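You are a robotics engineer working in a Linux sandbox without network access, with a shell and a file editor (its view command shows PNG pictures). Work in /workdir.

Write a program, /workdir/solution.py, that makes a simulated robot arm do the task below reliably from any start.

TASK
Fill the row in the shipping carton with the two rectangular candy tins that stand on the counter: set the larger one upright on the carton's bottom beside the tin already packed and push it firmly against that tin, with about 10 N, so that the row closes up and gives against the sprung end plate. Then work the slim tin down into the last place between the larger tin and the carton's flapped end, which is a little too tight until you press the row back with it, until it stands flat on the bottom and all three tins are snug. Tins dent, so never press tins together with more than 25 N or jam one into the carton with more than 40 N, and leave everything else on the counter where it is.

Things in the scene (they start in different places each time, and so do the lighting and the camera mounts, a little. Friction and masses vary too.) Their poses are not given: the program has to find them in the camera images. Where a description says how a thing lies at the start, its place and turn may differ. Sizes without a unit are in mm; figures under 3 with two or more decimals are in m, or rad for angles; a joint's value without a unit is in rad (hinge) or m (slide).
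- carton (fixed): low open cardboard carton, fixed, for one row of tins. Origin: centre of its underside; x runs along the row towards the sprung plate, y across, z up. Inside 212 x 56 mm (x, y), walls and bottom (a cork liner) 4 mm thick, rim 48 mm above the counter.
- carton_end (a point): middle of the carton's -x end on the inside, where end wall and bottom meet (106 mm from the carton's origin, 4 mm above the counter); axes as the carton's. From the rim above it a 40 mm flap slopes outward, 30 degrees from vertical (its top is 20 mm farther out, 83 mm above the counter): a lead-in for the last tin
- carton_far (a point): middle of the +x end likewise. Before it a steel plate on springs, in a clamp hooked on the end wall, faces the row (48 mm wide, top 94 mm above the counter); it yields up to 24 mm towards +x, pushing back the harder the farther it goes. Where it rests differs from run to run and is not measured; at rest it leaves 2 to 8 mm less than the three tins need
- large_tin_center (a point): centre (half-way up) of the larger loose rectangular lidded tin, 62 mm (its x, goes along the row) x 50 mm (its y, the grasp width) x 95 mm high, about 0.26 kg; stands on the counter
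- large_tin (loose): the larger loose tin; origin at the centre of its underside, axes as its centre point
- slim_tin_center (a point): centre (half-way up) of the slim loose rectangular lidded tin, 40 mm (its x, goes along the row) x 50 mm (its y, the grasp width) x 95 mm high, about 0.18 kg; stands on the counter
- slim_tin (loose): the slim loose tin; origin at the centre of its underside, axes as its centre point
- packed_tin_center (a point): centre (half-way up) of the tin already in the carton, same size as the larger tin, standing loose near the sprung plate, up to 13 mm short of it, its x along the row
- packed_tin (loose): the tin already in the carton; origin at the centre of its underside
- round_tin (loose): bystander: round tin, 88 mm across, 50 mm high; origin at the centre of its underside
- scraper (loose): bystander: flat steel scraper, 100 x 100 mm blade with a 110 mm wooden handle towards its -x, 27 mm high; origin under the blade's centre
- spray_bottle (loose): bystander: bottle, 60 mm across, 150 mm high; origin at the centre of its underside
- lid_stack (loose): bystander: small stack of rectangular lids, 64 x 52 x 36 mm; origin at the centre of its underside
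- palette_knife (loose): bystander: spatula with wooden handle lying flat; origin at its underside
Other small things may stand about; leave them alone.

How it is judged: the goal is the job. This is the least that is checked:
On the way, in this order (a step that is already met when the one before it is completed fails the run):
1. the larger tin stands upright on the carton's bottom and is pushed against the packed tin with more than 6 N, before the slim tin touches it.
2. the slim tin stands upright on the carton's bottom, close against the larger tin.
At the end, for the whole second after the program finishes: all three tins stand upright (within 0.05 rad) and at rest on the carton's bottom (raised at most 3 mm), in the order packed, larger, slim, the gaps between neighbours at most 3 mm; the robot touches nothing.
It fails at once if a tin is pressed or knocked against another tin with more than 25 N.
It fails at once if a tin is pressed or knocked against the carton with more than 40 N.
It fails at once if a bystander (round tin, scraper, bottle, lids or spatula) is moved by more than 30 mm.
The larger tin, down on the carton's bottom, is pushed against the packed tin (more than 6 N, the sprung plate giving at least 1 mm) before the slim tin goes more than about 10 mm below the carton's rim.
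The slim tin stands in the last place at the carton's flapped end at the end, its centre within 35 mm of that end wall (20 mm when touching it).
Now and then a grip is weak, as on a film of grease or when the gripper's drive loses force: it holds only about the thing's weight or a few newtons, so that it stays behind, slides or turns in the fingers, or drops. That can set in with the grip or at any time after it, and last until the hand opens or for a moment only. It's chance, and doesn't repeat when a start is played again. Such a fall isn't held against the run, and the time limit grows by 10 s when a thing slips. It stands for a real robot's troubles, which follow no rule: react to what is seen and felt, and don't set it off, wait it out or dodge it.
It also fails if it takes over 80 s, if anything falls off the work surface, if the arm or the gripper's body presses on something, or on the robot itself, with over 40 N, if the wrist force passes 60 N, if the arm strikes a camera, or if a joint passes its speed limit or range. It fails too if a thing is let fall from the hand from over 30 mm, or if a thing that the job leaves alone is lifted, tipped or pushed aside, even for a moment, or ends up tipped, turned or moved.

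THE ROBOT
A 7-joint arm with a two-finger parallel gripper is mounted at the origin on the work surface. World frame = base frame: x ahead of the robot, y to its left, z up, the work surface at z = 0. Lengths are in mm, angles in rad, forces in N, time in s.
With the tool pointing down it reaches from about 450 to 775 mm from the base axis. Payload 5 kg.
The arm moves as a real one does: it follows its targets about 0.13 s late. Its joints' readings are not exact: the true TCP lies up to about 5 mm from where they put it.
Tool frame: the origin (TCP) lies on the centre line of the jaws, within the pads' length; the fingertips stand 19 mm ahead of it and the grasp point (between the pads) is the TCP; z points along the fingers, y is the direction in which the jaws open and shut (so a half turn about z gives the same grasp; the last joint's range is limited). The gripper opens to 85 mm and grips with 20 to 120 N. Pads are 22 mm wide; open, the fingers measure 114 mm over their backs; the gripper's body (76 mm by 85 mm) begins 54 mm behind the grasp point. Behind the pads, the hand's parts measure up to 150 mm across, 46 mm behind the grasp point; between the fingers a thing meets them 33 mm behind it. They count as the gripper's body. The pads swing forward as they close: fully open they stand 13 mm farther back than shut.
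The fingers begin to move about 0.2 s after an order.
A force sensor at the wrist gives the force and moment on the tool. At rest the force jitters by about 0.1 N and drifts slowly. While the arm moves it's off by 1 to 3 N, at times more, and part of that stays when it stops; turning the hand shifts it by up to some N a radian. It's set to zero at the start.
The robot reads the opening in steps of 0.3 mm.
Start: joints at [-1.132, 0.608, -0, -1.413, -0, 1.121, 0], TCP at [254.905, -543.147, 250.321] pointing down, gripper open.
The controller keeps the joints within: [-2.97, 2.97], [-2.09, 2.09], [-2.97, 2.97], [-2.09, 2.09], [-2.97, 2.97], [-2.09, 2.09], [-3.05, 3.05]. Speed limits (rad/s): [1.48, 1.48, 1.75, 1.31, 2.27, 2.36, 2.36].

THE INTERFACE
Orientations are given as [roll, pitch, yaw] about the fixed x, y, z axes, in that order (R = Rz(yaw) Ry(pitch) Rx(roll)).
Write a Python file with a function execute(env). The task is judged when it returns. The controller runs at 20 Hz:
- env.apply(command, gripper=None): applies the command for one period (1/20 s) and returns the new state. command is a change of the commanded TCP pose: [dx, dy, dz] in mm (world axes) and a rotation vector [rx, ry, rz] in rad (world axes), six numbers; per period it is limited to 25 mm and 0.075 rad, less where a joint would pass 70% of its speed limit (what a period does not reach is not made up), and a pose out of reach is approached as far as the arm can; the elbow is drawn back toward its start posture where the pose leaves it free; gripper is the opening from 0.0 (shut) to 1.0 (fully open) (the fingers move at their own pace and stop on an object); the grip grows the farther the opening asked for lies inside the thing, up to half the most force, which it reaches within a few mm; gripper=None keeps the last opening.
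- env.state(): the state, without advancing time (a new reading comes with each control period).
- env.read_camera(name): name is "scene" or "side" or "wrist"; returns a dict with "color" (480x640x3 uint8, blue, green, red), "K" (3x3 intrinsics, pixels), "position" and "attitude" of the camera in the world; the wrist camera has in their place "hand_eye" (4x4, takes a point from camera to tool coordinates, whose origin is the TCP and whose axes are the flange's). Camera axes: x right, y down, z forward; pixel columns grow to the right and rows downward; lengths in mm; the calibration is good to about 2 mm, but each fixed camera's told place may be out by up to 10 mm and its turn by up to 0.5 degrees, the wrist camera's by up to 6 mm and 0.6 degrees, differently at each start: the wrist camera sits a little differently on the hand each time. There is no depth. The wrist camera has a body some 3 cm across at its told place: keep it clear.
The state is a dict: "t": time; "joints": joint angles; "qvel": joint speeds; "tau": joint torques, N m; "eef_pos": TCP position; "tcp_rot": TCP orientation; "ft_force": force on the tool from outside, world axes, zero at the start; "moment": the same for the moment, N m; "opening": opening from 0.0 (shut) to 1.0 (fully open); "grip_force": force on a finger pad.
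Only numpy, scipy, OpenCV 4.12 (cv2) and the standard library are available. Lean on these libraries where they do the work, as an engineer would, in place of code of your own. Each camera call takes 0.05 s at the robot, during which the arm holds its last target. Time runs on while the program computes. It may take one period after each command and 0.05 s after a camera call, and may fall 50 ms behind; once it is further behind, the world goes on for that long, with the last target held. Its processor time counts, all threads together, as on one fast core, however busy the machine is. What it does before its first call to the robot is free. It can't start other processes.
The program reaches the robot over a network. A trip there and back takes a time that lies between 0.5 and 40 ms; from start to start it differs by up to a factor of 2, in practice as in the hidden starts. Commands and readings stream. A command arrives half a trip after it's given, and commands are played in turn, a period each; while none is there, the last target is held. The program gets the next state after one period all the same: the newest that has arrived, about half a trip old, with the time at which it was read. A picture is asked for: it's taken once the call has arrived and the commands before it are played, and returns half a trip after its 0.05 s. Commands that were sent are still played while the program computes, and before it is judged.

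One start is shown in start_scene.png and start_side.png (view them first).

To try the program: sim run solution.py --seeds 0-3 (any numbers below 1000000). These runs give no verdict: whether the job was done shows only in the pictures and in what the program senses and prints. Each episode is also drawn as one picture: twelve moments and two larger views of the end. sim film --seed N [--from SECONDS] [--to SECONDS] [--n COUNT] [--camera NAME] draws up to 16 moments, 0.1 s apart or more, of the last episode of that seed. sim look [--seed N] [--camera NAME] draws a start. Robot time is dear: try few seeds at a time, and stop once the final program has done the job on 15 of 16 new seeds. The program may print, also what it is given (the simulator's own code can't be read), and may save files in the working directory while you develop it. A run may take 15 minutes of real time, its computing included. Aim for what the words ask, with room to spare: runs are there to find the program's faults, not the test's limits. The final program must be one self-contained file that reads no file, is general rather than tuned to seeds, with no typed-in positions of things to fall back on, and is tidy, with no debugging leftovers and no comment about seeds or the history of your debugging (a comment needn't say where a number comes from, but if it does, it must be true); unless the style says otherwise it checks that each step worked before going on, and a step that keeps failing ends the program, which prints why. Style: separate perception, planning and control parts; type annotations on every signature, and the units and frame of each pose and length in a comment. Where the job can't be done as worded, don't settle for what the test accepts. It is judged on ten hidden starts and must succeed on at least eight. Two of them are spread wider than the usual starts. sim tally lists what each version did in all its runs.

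```bash
cd /workdir; ls -la; sim --help; sim run --help; sim look --help; sim film --help; nproc; python3 -V
```

View /workdir/start_scene.png

View /workdir/start_side.png

```text
total 796
drwxr-xr-x  3 agent agent   4096 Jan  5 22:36 .
drwxr-xr-x 23 root  root    4096 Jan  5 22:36 ..
drwxr-xr-x  2 agent agent   4096 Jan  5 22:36 pics
-rw-r--r--  1 agent agent 376097 Jan  1  1970 start_scene.png
-rw-r--r--  1 agent agent 422642 Jan  1  1970 start_side.png
usage: sim [-h] {run,look,film,tally} ...

positional arguments:
  {run,look,film,tally}

options:
  -h, --help            show this help message and exit
usage: sim run [-h] [--seeds SEEDS] [--film] program

positional arguments:
  program

options:
  -h, --help     show this help message and exit
  --seeds SEEDS
  --film
usage: sim look [-h] [--seed SEED] [--camera CAMERA]

options:
  -h, --help       show this help message and exit
  --seed SEED
  --camera CAMERA
usage: sim film [-h] [--seed SEED] [--from START] [--to STOP] [--n N]
                [--camera CAMERA]

options:
  -h, --help       show this help message and exit
  --seed SEED
  --from START
  --to STOP
  --n N
  --camera CAMERA
4
Python 3.13.15
```

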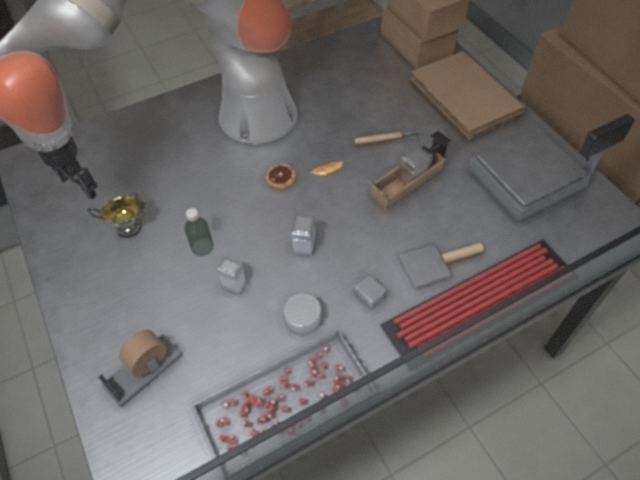

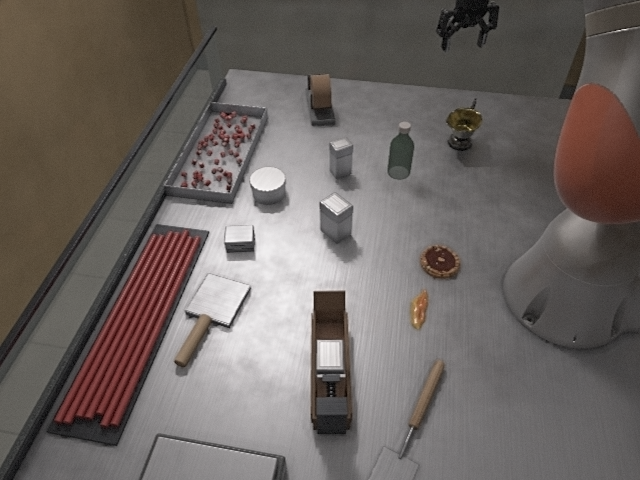

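```bash
cd /workdir; for s in 0 1 2 3 4 5; do sim look --seed $s; done; sim look --seed 0 --camera wrist; ls pics; sim tally
```

```text
picture: /workdir/pics/look_1.png
picture: /workdir/pics/look_2.png
picture: /workdir/pics/look_3.png
picture: /workdir/pics/look_4.png
picture: /workdir/pics/look_5.png
picture: /workdir/pics/look_6.png
picture: /workdir/pics/look_7.png
look_1.png
look_2.png
look_3.png
look_4.png
look_5.png
look_6.png
look_7.png
no runs yet
```

```bash
cd /workdir; python3 -c "
import cv2,numpy as np
im=[cv2.imread(f'pics/look_{i}.png') for i in range(1,8)]
print([i.shape for i in im])
cv2.imwrite('m.png',np.vstack([np.hstack(im[0:3]),np.hstack(im[3:6])]))"
```

View /workdir/m.png

View /workdir/pics/look_7.png

```text
[(480, 640, 3), (480, 640, 3), (480, 640, 3), (480, 640, 3), (480, 640, 3), (480, 640, 3), (480, 640, 3)]
```

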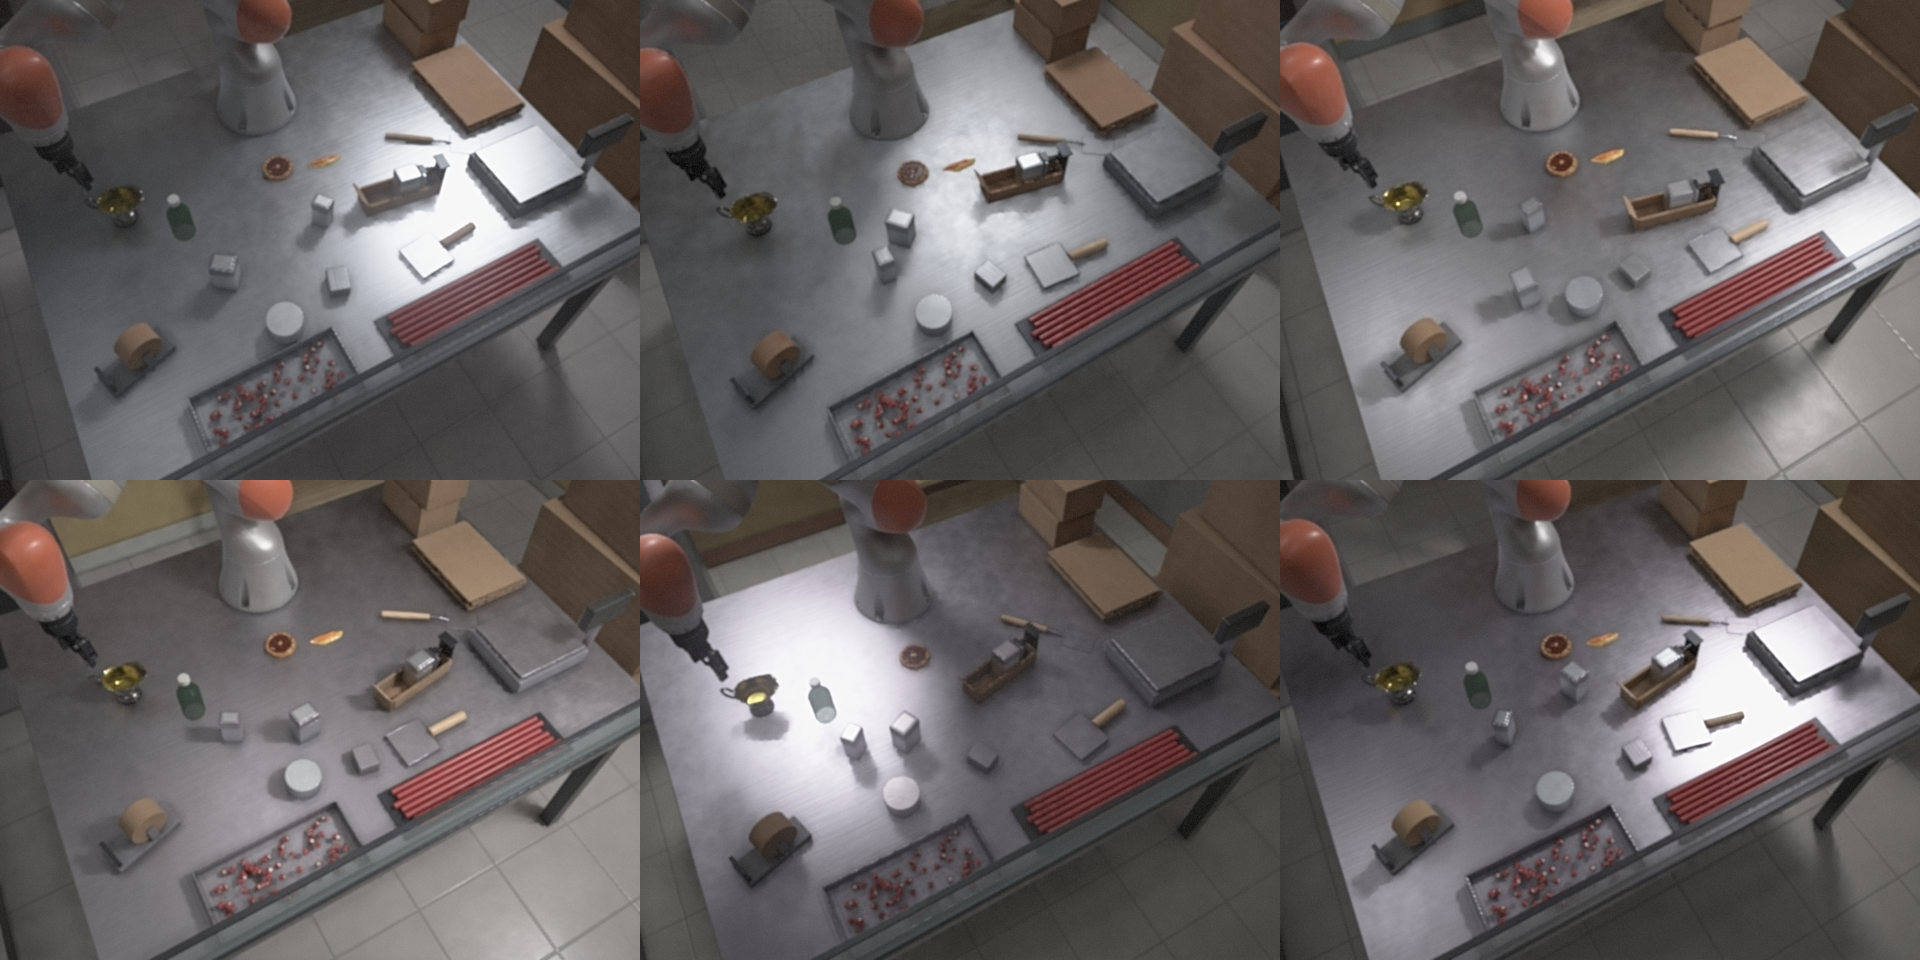

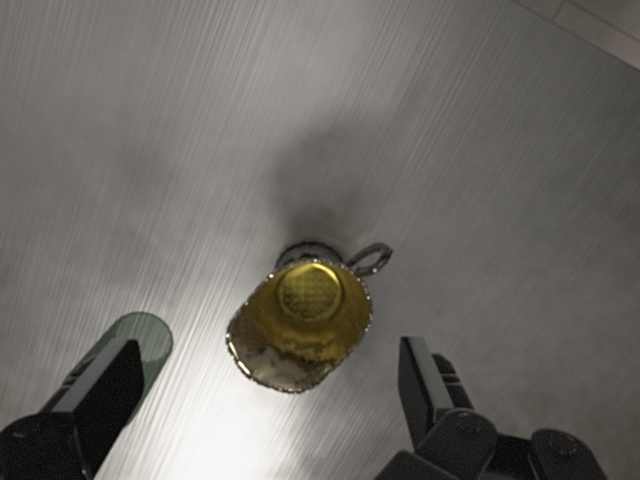

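```bash
cd /workdir; mkdir -p data; cat > probe.py <<'E'
import numpy as np, pickle, os, time
def execute(env):
    np.set_printoptions(precision=3,suppress=True)
    print(env.state())
    for n in ("scene","side","wrist"):
        c=env.read_camera(n)
        print(n,{k:v for k,v in c.items() if k!='color'})
    print(os.getcwd())
E
sim run probe.py --seeds 0; ls . pics
```

```text
seed 0: ran (1.48 s)
  peaks (forces smoothed over 0.04 s; joint_speed as a share of its limit): {'wrist_N': 0.03, 'joint_speed': 0.0}
  printed:
    {'t': 0.0, 'joints': array([-1.132,  0.608,  0.   , -1.413,  0.   ,  1.121,  0.   ]), 'qvel': array([-0.004, -0.001, -0.003,  0.   ,  0.001,  0.005,  0.001]), 'tau': array([ -0.003, -58.276,  -0.539,  23.825,  -0.643,   0.014,   0.006]), 'eef_pos': array([ 254.909, -543.151,  250.324]), 'tcp_rot': array([-3.142, -0.   , -1.132]), 'ft_force': array([0., 0., 0.]), 'moment': array([-0.003, -0.002, -0.004]), 'grip_force': 0.0, 'opening': 1.001592505854801}
    scene {'K': array([[590.836,   0.   , 323.024],
           [  0.   , 590.836, 225.745],
           [  0.   ,   0.   ,   1.   ]]), 'position': array([1246.5  , -442.103, 1317.802]), 'attitude': array([-2.551, -0.004,  1.076])}
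    side {'K': array([[526.582,   0.   , 320.949],
           [  0.   , 526.582, 234.693],
           [  0.   ,   0.   ,   1.   ]]), 'position': array([363.479, 725.49 , 875.029]), 'attitude': array([-2.371, -0.017, -2.921])}
    wrist {'K': array([[441.927,   0.   , 321.515],
           [  0.   , 441.927, 240.775],
           [  0.   ,   0.   ,   1.   ]]), 'hand_eye': array([[   0.   ,   -0.949,   -0.316,   82.195],
           [   1.   ,    0.   ,    0.   ,   19.05 ],
           [  -0.   ,   -0.316,    0.949, -123.872],
           [   0.   ,    0.   ,    0.   ,    1.   ]])}
    /workdir
1 run
.:
data
m.png
pics
probe.py
start_scene.png
start_side.png

pics:
look_1.png
look_2.png
look_3.png
look_4.png
look_5.png
look_6.png
look_7.png
```

```bash
cd /workdir; cat > probe.py <<'E'
import numpy as np, pickle, os, time
from scipy.spatial.transform import Rotation as Rot
def execute(env):
    np.set_printoptions(precision=3,suppress=True)
    out=[]
    def snap(n):
        c=env.read_camera(n); c['state']=env.state(); c['name']=n; out.append(c)
    def move(p,yaw):
        s=env.state(); p0=s['eef_pos']; R0=Rot.from_euler('xyz',s['tcp_rot'])
        rv=(Rot.from_euler('xyz',[np.pi,0,yaw])*R0.inv()).as_rotvec(); d=np.array(p)-p0
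        n=int(max(np.linalg.norm(d)/10,np.linalg.norm(rv)/0.035,8))
        u=np.linspace(0,1,n+1); u=np.diff(3*u*u-2*u**3)
        for k in u: s=env.apply(np.r_[d*k,rv*k])
        for i in range(10):
            s=env.apply(np.zeros(6))
            if i in(2,4,6,9): print(i,s['eef_pos']-p,end=' ')
        print('\n',s['t'],s['tcp_rot'],s['joints'],s['ft_force'])
    snap('scene');snap('side')
    for p,y in [((540,-300,370),-0.4),((620,-60,370),0),((520,230,370),0.5),((450,260,230),1.6),((450,200,230),0),((450,200,230),-1.5),((520,-100,250),-1.5),((540,-120,250),0)]:
        move(p,y); snap('wrist')
    pickle.dump(out,open('data/p_%d.pkl'%int(out[0]['position'][0]*1000),'wb'))
E
sim run probe.py --seeds 0-3; ls -ltr data
```

```text
seed 0: ran (20.14 s)
  peaks (forces smoothed over 0.04 s; joint_speed as a share of its limit): {'wrist_N': 1.64, 'joint_speed': 0.42}
  printed:
    2 [-0.488 -0.408 -0.24 ] 4 [-0.098 -0.075 -0.061] 6 [-0.017 -0.026 -0.015] 9 [-0.    -0.004  0.003] 
     2.575 [-3.142 -0.    -0.4  ] [-0.596  0.564  0.149 -1.175 -0.081  1.408 -0.057] [-1.287 -0.008 -0.367]
    2 [-0.328 -0.932 -0.023] 4 [-0.071 -0.184 -0.017] 6 [-0.008 -0.037 -0.007] 9 [-0.    -0.002 -0.01 ] 
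     4.3833 [-3.142  0.    -0.   ] [-0.196  0.578  0.17  -1.154 -0.094  1.417 -0.039] [-1.227 -0.297 -0.287]
    2 [ 0.285 -0.809  0.007] 4 [ 0.068 -0.169  0.008] 6 [ 0.013 -0.038  0.005] 9 [0.005 0.002 0.008] 
     6.45 [ 3.142 -0.     0.5  ] [ 0.272  0.446  0.211 -1.357 -0.093  1.348 -0.017] [-1.404 -0.838 -0.417]
    2 [ 0.17  -0.103  0.383] 4 [ 0.039 -0.029  0.083] 6 [ 0.008 -0.007  0.011] 9 [ 0.002  0.    -0.004] 
     8.5583 [-3.142 -0.     1.6  ] [ 0.334  0.477  0.25  -1.701 -0.137  0.98  -0.966] [-1.163 -2.181  0.37 ]
    2 [0.005 0.093 0.009] 4 [0.    0.03  0.003] 6 [0.004 0.012 0.006] 9 [0.002 0.011 0.009] 
     11.375 [ 3.142 -0.     0.   ] [ 0.511  0.414 -0.116 -1.785  0.058  0.946  0.37 ] [-1.54  -0.522 -0.741]
    2 [ 0.002 -0.    -0.002] 4 [-0.002 -0.006 -0.009] 6 [ 0.002 -0.008 -0.002] 9 [-0.     0.001 -0.   ] 
     14.0417 [ 3.142 -0.    -1.5  ] [ 0.609  0.422 -0.241 -1.785  0.12   0.95   1.818] [ 0.355  0.052 -0.248]
    2 [-0.22   0.87  -0.074] 4 [-0.048  0.188 -0.025] 6 [ 0.003  0.031 -0.002] 9 [0.002 0.009 0.003] 
     16.1083 [-3.142  0.    -1.5  ] [-0.042  0.467 -0.197 -1.651  0.103  1.034  1.229] [-0.041  0.315 -0.432]
    2 [-0.032  0.026 -0.007] 4 [ 0.003  0.002 -0.001] 6 [ 0.013 -0.01   0.001] 9 [ 0.009 -0.002  0.008] 
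     18.775 [-3.142 -0.     0.   ] [-0.299  0.511  0.111 -1.575 -0.062  1.059 -0.171] [-1.486 -0.595  0.015]
seed 1: ran (20.1 s)
  peaks (forces smoothed over 0.04 s; joint_speed as a share of its limit): {'wrist_N': 1.64, 'joint_speed': 0.42}
  printed:
    2 [-0.49  -0.407 -0.243] 4 [-0.107 -0.083 -0.061] 6 [-0.019 -0.023 -0.012] 9 [-0.004 -0.006  0.006] 
     2.5667 [-3.142 -0.    -0.4  ] [-0.596  0.564  0.149 -1.175 -0.081  1.408 -0.057] [ 0.126  1.025 -0.365]
    2 [-0.336 -0.928 -0.039] 4 [-0.075 -0.183 -0.02 ] 6 [-0.008 -0.027 -0.004] 9 [-0.01   0.007 -0.009] 
     4.375 [-3.142  0.     0.   ] [-0.196  0.578  0.17  -1.154 -0.094  1.417 -0.039] [ 0.369  1.292 -0.407]
    2 [ 0.293 -0.825 -0.004] 4 [ 0.058 -0.168 -0.005] 6 [ 0.015 -0.049 -0.006] 9 [ 0.004 -0.007  0.002] 
     6.4333 [ 3.142 -0.     0.5  ] [ 0.272  0.446  0.211 -1.357 -0.093  1.348 -0.017] [ 0.097  1.716 -0.003]
    2 [ 0.161 -0.094  0.39 ] 4 [ 0.026 -0.026  0.077] 6 [ 0.006 -0.001  0.018] 9 [-0.003  0.007  0.005] 
     8.5417 [ 3.142 -0.     1.6  ] [ 0.334  0.477  0.25  -1.701 -0.137  0.98  -0.966] [-0.631  1.744  0.15 ]
    2 [0.003 0.094 0.005] 4 [0.004 0.02  0.01 ] 6 [ 0.001 -0.005  0.   ] 9 [0.004 0.006 0.006] 
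     11.35 [ 3.142 -0.     0.   ] [ 0.511  0.415 -0.116 -1.785  0.058  0.946  0.37 ] [ 0.772  1.236 -0.39 ]
    2 [-0.008  0.014 -0.003] 4 [-0.002  0.013  0.   ] 6 [0.002 0.008 0.006] 9 [-0.007  0.012 -0.003] 
     14.0167 [ 3.142  0.    -1.5  ] [ 0.609  0.422 -0.241 -1.785  0.12   0.95   1.818] [ 0.004  0.362 -0.488]
    2 [-0.221  0.859 -0.081] 4 [-0.048  0.175 -0.029] 6 [ 0.002  0.032 -0.008] 9 [0.004 0.005 0.001] 
     16.0833 [-3.142 -0.    -1.5  ] [-0.042  0.467 -0.197 -1.651  0.103  1.034  1.229] [-0.529  0.293 -0.141]
    2 [-0.033  0.026 -0.003] 4 [-0.001 -0.001 -0.003] 6 [ 0.008 -0.001 -0.002] 9 [0.001 0.006 0.   ] 
     18.7417 [-3.142 -0.     0.   ] [-0.299  0.511  0.111 -1.575 -0.062  1.059 -0.171] [0.149 1.12  0.155]
seed 2: ran (20.08 s)
  peaks (forces smoothed over 0.04 s; joint_speed as a share of its limit): {'wrist_N': 1.64, 'joint_speed': 0.42}
  printed:
    2 [-0.486 -0.406 -0.241] 4 [-0.096 -0.07  -0.058] 6 [-0.012 -0.007 -0.008] 9 [-0.     0.003 -0.   ] 
     2.5667 [ 3.142 -0.    -0.4  ] [-0.596  0.564  0.149 -1.175 -0.081  1.408 -0.057] [-0.146 -0.096  0.165]
    2 [-0.335 -0.934 -0.023] 4 [-0.07  -0.184 -0.019] 6 [-0.006 -0.045  0.003] 9 [-0.003 -0.004  0.008] 
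     4.375 [ 3.142 -0.    -0.   ] [-0.196  0.578  0.17  -1.154 -0.094  1.417 -0.039] [ 0.28  -0.063  0.342]
    2 [ 0.292 -0.808 -0.007] 4 [ 0.063 -0.158 -0.012] 6 [ 0.014 -0.029 -0.014] 9 [ 0.003  0.001 -0.006] 
     6.4333 [-3.142  0.     0.5  ] [ 0.272  0.446  0.211 -1.357 -0.093  1.348 -0.017] [ 0.302 -0.047  0.024]
    2 [ 0.166 -0.1    0.397] 4 [ 0.031 -0.028  0.08 ] 6 [ 0.   -0.01  0.01] 9 [-0.007 -0.005 -0.005] 
     8.5417 [-3.142  0.     1.6  ] [ 0.334  0.477  0.25  -1.701 -0.137  0.98  -0.966] [-0.436  0.191 -0.023]
    2 [0.011 0.092 0.009] 4 [0.01  0.023 0.01 ] 6 [0.003 0.004 0.006] 9 [0.005 0.004 0.003] 
     11.35 [ 3.142 -0.     0.   ] [ 0.511  0.415 -0.116 -1.785  0.058  0.946  0.37 ] [ 0.284 -0.095  0.093]
    2 [-0.003  0.003 -0.01 ] 4 [-0.009  0.    -0.015] 6 [-0.005 -0.006 -0.01 ] 9 [ 0.002 -0.003 -0.004] 
     14.0083 [ 3.142  0.    -1.5  ] [ 0.608  0.422 -0.241 -1.785  0.12   0.95   1.818] [ 0.325 -0.121 -0.43 ]
    2 [-0.222  0.85  -0.075] 4 [-0.055  0.172 -0.025] 6 [0.002 0.031 0.   ] 9 [0.001 0.008 0.002] 
     16.0667 [-3.142  0.    -1.5  ] [-0.042  0.467 -0.197 -1.651  0.103  1.034  1.229] [-0.331  0.121  0.103]
    2 [-0.028  0.025  0.004] 4 [-0.003  0.     0.   ] 6 [ 0.009 -0.004  0.002] 9 [-0.003 -0.004 -0.004] 
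     18.725 [-3.142  0.    -0.   ] [-0.299  0.511  0.111 -1.575 -0.062  1.059 -0.171] [-0.205  0.596  0.233]
seed 3: ran (20.14 s)
  peaks (forces smoothed over 0.04 s; joint_speed as a share of its limit): {'wrist_N': 1.64, 'joint_speed': 0.42}
  printed:
    2 [-0.492 -0.411 -0.245] 4 [-0.106 -0.09  -0.06 ] 6 [-0.023 -0.02  -0.017] 9 [-0.003  0.002 -0.008] 
     2.575 [-3.142  0.    -0.4  ] [-0.596  0.564  0.149 -1.175 -0.081  1.408 -0.057] [-0.623 -0.121 -0.412]
    2 [-0.332 -0.942 -0.022] 4 [-0.067 -0.187 -0.011] 6 [-0.011 -0.042  0.   ] 9 [-0.006 -0.009 -0.001] 
     4.3917 [ 3.142  0.    -0.   ] [-0.196  0.578  0.17  -1.154 -0.094  1.417 -0.039] [-0.59  -0.382 -0.058]
    2 [ 0.288 -0.817 -0.005] 4 [ 0.067 -0.169 -0.002] 6 [ 0.017 -0.045  0.001] 9 [ 0.    -0.004 -0.001] 
     6.4583 [ 3.142 -0.     0.5  ] [ 0.272  0.446  0.211 -1.357 -0.093  1.348 -0.017] [-0.181 -0.054 -0.166]
    2 [ 0.168 -0.101  0.393] 4 [ 0.038 -0.023  0.085] 6 [ 0.011 -0.01   0.017] 9 [0.    0.001 0.005] 
     8.5667 [-3.142 -0.     1.6  ] [ 0.334  0.477  0.25  -1.701 -0.137  0.98  -0.966] [-0.408 -0.676 -0.657]
    2 [0.007 0.088 0.005] 4 [0.004 0.019 0.002] 6 [0.01  0.008 0.005] 9 [0.01  0.001 0.007] 
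     11.3833 [3.142 0.    0.   ] [ 0.511  0.415 -0.116 -1.785  0.058  0.946  0.37 ] [-0.334  0.012 -0.568]
    2 [ 0.002  0.004 -0.002] 4 [-0.    -0.005 -0.007] 6 [ 0.003 -0.012 -0.008] 9 [ 0.001 -0.008 -0.003] 
     14.05 [ 3.142 -0.    -1.5  ] [ 0.608  0.422 -0.241 -1.785  0.12   0.95   1.818] [ 0.07  -0.096 -0.311]
    2 [-0.221  0.855 -0.074] 4 [-0.046  0.181 -0.018] 6 [-0.002  0.036 -0.001] 9 [0.003 0.005 0.007] 
     16.1083 [-3.142  0.    -1.5  ] [-0.042  0.467 -0.197 -1.651  0.103  1.034  1.229] [ 0.217 -0.514 -0.298]
    2 [-0.03   0.027  0.001] 4 [0.007 0.009 0.004] 6 [ 0.021 -0.002  0.016] 9 [0.007 0.004 0.004] 
     18.775 [-3.142  0.    -0.   ] [-0.299  0.511  0.111 -1.575 -0.062  1.059 -0.171] [ 0.097 -0.465 -0.608]
seed 0 drawn, picture: /workdir/pics/film_5_0.png
seed 1 drawn, picture: /workdir/pics/film_5_1.png
seed 2 drawn, picture: /workdir/pics/film_5_2.png
seed 3 drawn, picture: /workdir/pics/film_5_3.png
4 run
total 36048
-rw-r--r-- 1 agent agent 9224720 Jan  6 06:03 p_1246499.pkl
-rw-r--r-- 1 agent agent 9224720 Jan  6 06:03 p_1251023.pkl
-rw-r--r-- 1 agent agent 9224720 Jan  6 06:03 p_1265051.pkl
-rw-r--r-- 1 agent agent 9224720 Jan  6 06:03 p_1264526.pkl
```

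```bash
cd /workdir; mv data/p_1246499.pkl data/p0.pkl; mv data/p_1251023.pkl data/p1.pkl;mv data/p_1265051.pkl data/p2.pkl;mv data/p_1264526.pkl data/p3.pkl; python3 -c "
import cv2,numpy as np,pickle
for k in (0,2):
  im=[c['color'] for c in pickle.load(open(f'data/p{k}.pkl','rb'))][1:]
  cv2.imwrite(f'm{k}.png',np.vstack([np.hstack(im[i:i+3]) for i in (0,3,6)]))
for k in range(4):
  d=pickle.load(open(f'data/p{k}.pkl','rb')); print(d[2]['K'],d[2]['hand_eye'])
"
```

View /workdir/m0.png

View /workdir/m2.png

```text
[[441.92681896   0.         321.5151414 ]
 [  0.         441.92681896 240.77520916]
 [  0.           0.           1.        ]] [[ 2.96941258e-04 -9.48758025e-01 -3.16003356e-01  8.21945302e+01]
 [ 9.99999945e-01  2.35772881e-04  2.31800794e-04  1.90495494e+01]
 [-1.45417842e-04 -3.16003408e-01  9.48758043e-01 -1.23872185e+02]
 [ 0.00000000e+00  0.00000000e+00  0.00000000e+00  1.00000000e+00]]
[[441.92681896   0.         321.5151414 ]
 [  0.         441.92681896 240.77520916]
 [  0.           0.           1.        ]] [[ 2.96941258e-04 -9.48758025e-01 -3.16003356e-01  8.21944226e+01]
 [ 9.99999945e-01  2.35772881e-04  2.31800794e-04  1.90516114e+01]
 [-1.45417842e-04 -3.16003408e-01  9.48758043e-01 -1.23873683e+02]
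 [ 0.00000000e+00  0.00000000e+00  0.00000000e+00  1.00000000e+00]]
[[441.92681896   0.         321.5151414 ]
 [  0.         441.92681896 240.77520916]
 [  0.           0.           1.        ]] [[ 2.96941258e-04 -9.48758025e-01 -3.16003356e-01  8.21939588e+01]
 [ 9.99999945e-01  2.35772881e-04  2.31800794e-04  1.90482833e+01]
 [-1.45417842e-04 -3.16003408e-01  9.48758043e-01 -1.23873593e+02]
 [ 0.00000000e+00  0.00000000e+00  0.00000000e+00  1.00000000e+00]]
[[441.92681896   0.         321.5151414 ]
 [  0.         441.92681896 240.77520916]
 [  0.           0.           1.        ]] [[ 2.96941258e-04 -9.48758025e-01 -3.16003356e-01  8.21941805e+01]
 [ 9.99999945e-01  2.35772881e-04  2.31800794e-04  1.90468163e+01]
 [-1.45417842e-04 -3.16003408e-01  9.48758043e-01 -1.23871979e+02]
 [ 0.00000000e+00  0.00000000e+00  0.00000000e+00  1.00000000e+00]]
```

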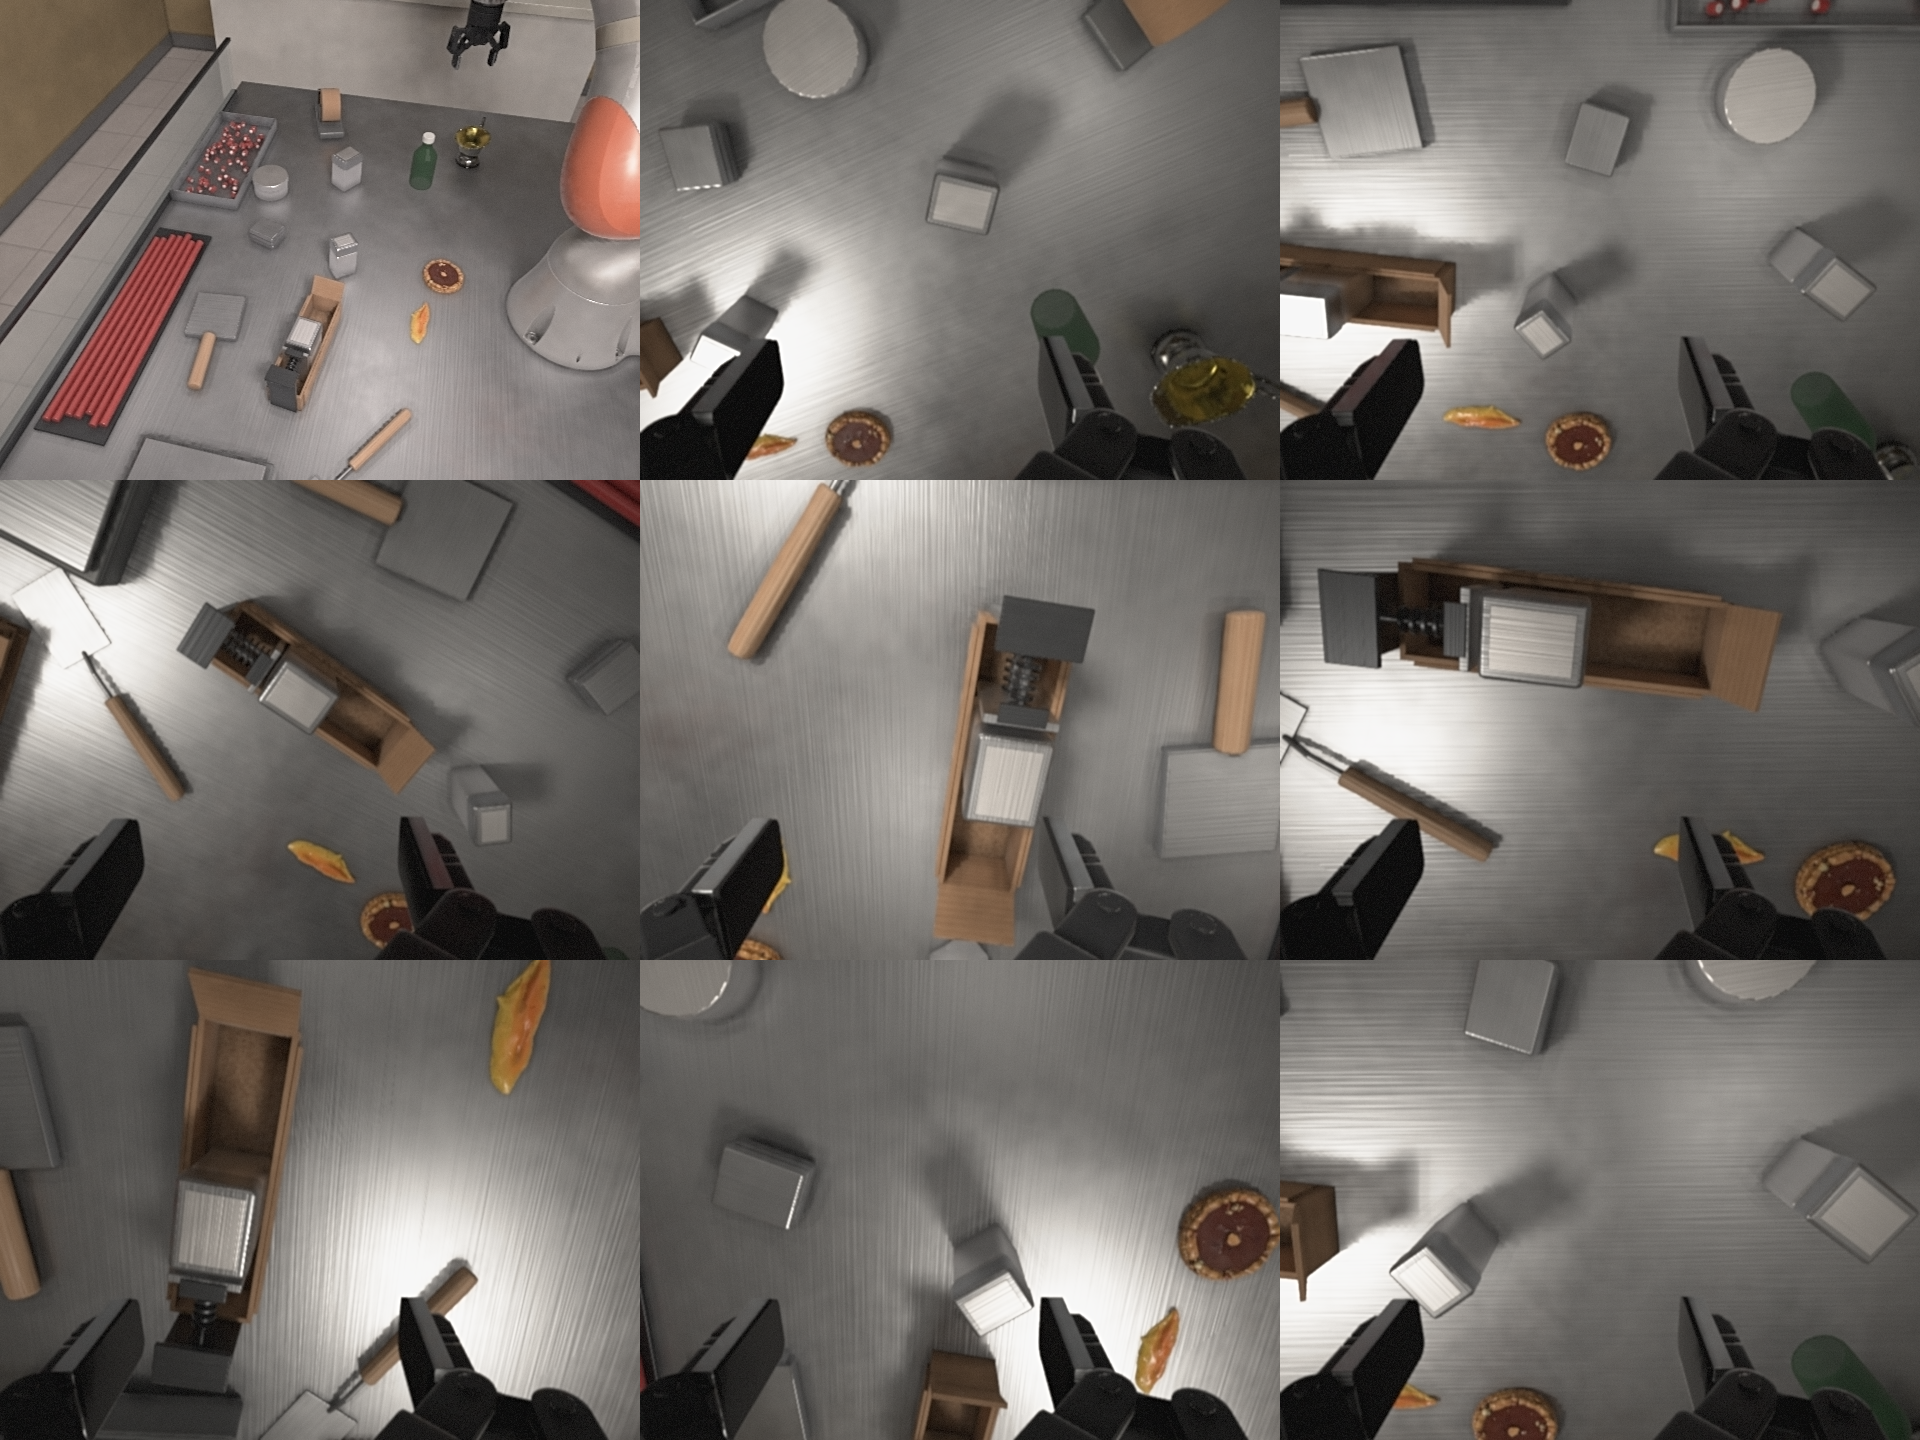

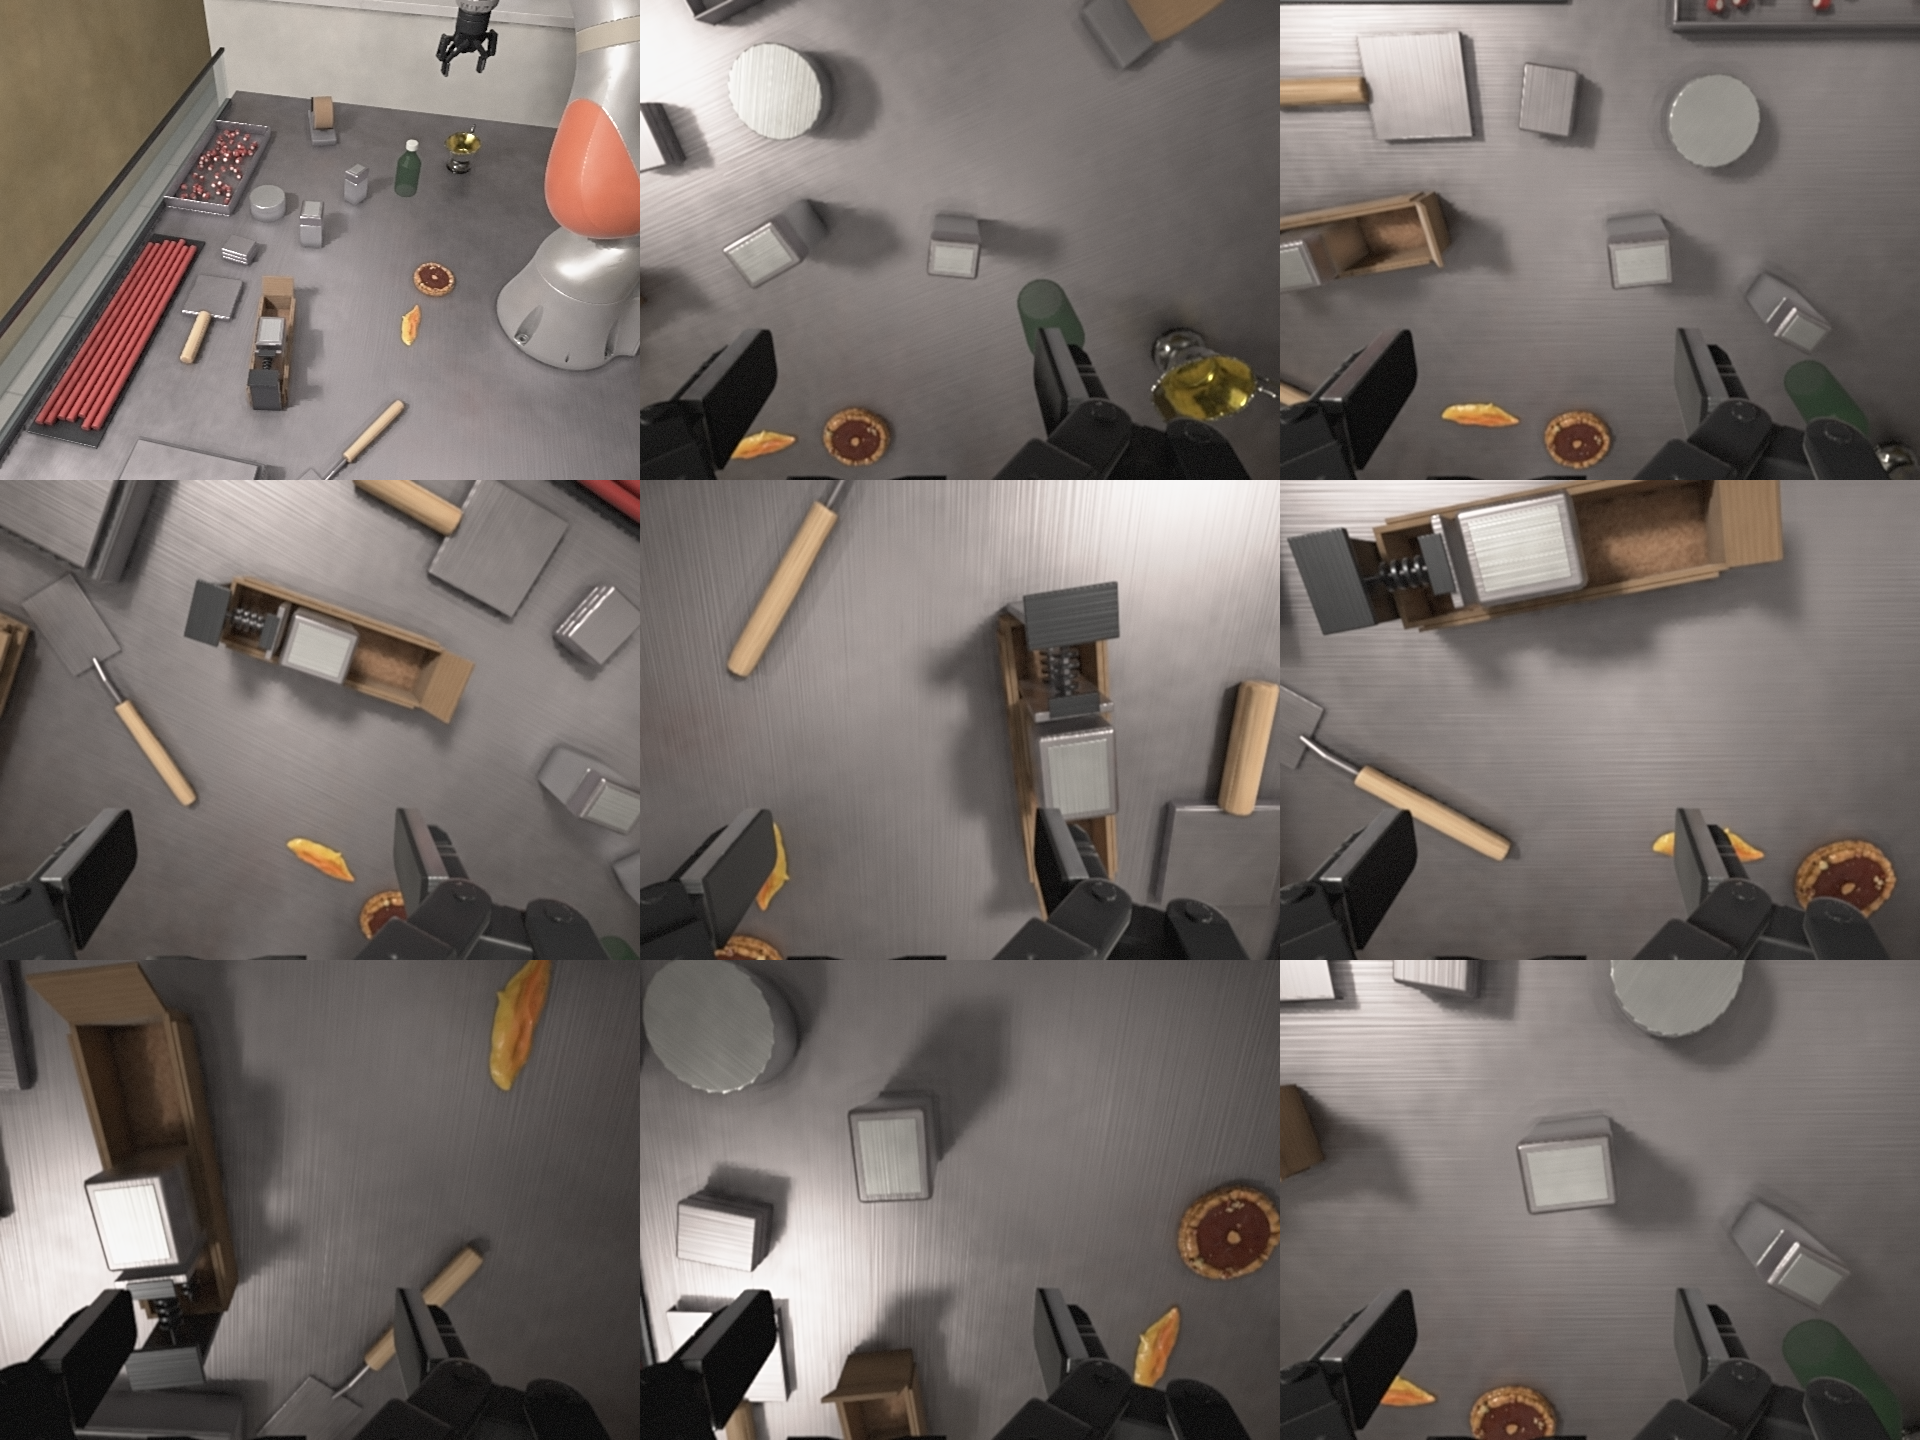

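```bash
cd /workdir; cat > t0.py <<'E'
import cv2,numpy as np,pickle
from scipy.spatial.transform import Rotation as Rot
def T(c):
    M=np.eye(4)
    if 'hand_eye' in c:
        M[:3,:3]=Rot.from_euler('xyz',c['state']['tcp_rot']).as_matrix();M[:3,3]=c['state']['eef_pos'];return M@c['hand_eye']
    M[:3,:3]=Rot.from_euler('xyz',c['attitude']).as_matrix();M[:3,3]=c['position'];return M
def bp(c,u,v,z):
    M=T(c);d=M[:3,:3]@np.linalg.inv(c['K'])@[u,v,1];return M[:3,3]+d*(z-M[2,3])/d[2]
D=[pickle.load(open(f'data/p{k}.pkl','rb')) for k in range(4)]
def crop(c,u,v,w=160,h=120): return cv2.resize(c['color'][v-h//2:v+h//2,u-w//2:u+w//2],(640,480),interpolation=cv2.INTER_CUBIC)
im=[crop(D[0][6],250,160),crop(D[0][6],430,170),crop(D[0][7],245,70),crop(D[2][8],255,190),crop(D[2][9],510,290),crop(D[0][8],350,320),crop(D[2][7],120,70,186,140),crop(D[0][9],555,235),crop(D[2][6],240,70)]
cv2.imwrite('m.png',np.vstack([np.hstack(im[i:i+3]) for i in (0,3,6)]))
c=D[0][0]
for n,u,v,z in [('L',224,263,95),('S',323,203,95),('cartonend',368,203,48),('far',443,175,48),('bottle',184,232,0),('tray',200,410,0),('tray',340,335,0),('scale',470,165,0),('lid',338,280,36),('round',285,315,50),('cup',127,222,0),('tape',140,380,0),('tart',277,168,0)]: print(n,bp(c,u,v,z).round())
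for d in D: print(d[0]['position'],d[1]['position'],d[0]['K'][0],d[1]['K'][0])
E
python3 t0.py
```

View /workdir/m.png

```text
L [ 510. -307.   95.]
S [465. -15.  95.]
cartonend [492. 107.  48.]
far [507. 338.  48.]
bottle [ 314. -353.    0.]
tray [ 776. -492.    0.]
tray [ 767. -131.    0.]
scale [486. 457.   0.]
lid [651. -73.  36.]
round [ 680. -232.   50.]
cup [ 211. -477.    0.]
tape [ 647. -587.    0.]
tart [233. -39.   0.]
[1246.49988521 -442.10278368 1317.801554  ] [363.4787278  725.4898741  875.02914729] [590.83648984   0.         323.02395226] [526.58248142   0.         320.94853678]
[1251.02376682 -462.34815939 1275.59613969] [363.15701726 739.40297985 889.92819577] [590.83648984   0.         323.02395226] [526.58248142   0.         320.94853678]
[1265.05178487 -447.26030849 1301.16938888] [342.93585372 753.17869767 877.61144687] [590.83648984   0.         323.02395226] [526.58248142   0.         320.94853678]
[1264.52641786 -432.72294625 1299.60493674] [360.53706482 745.79841675 912.39231818] [590.83648984   0.         323.02395226] [526.58248142   0.         320.94853678]
```

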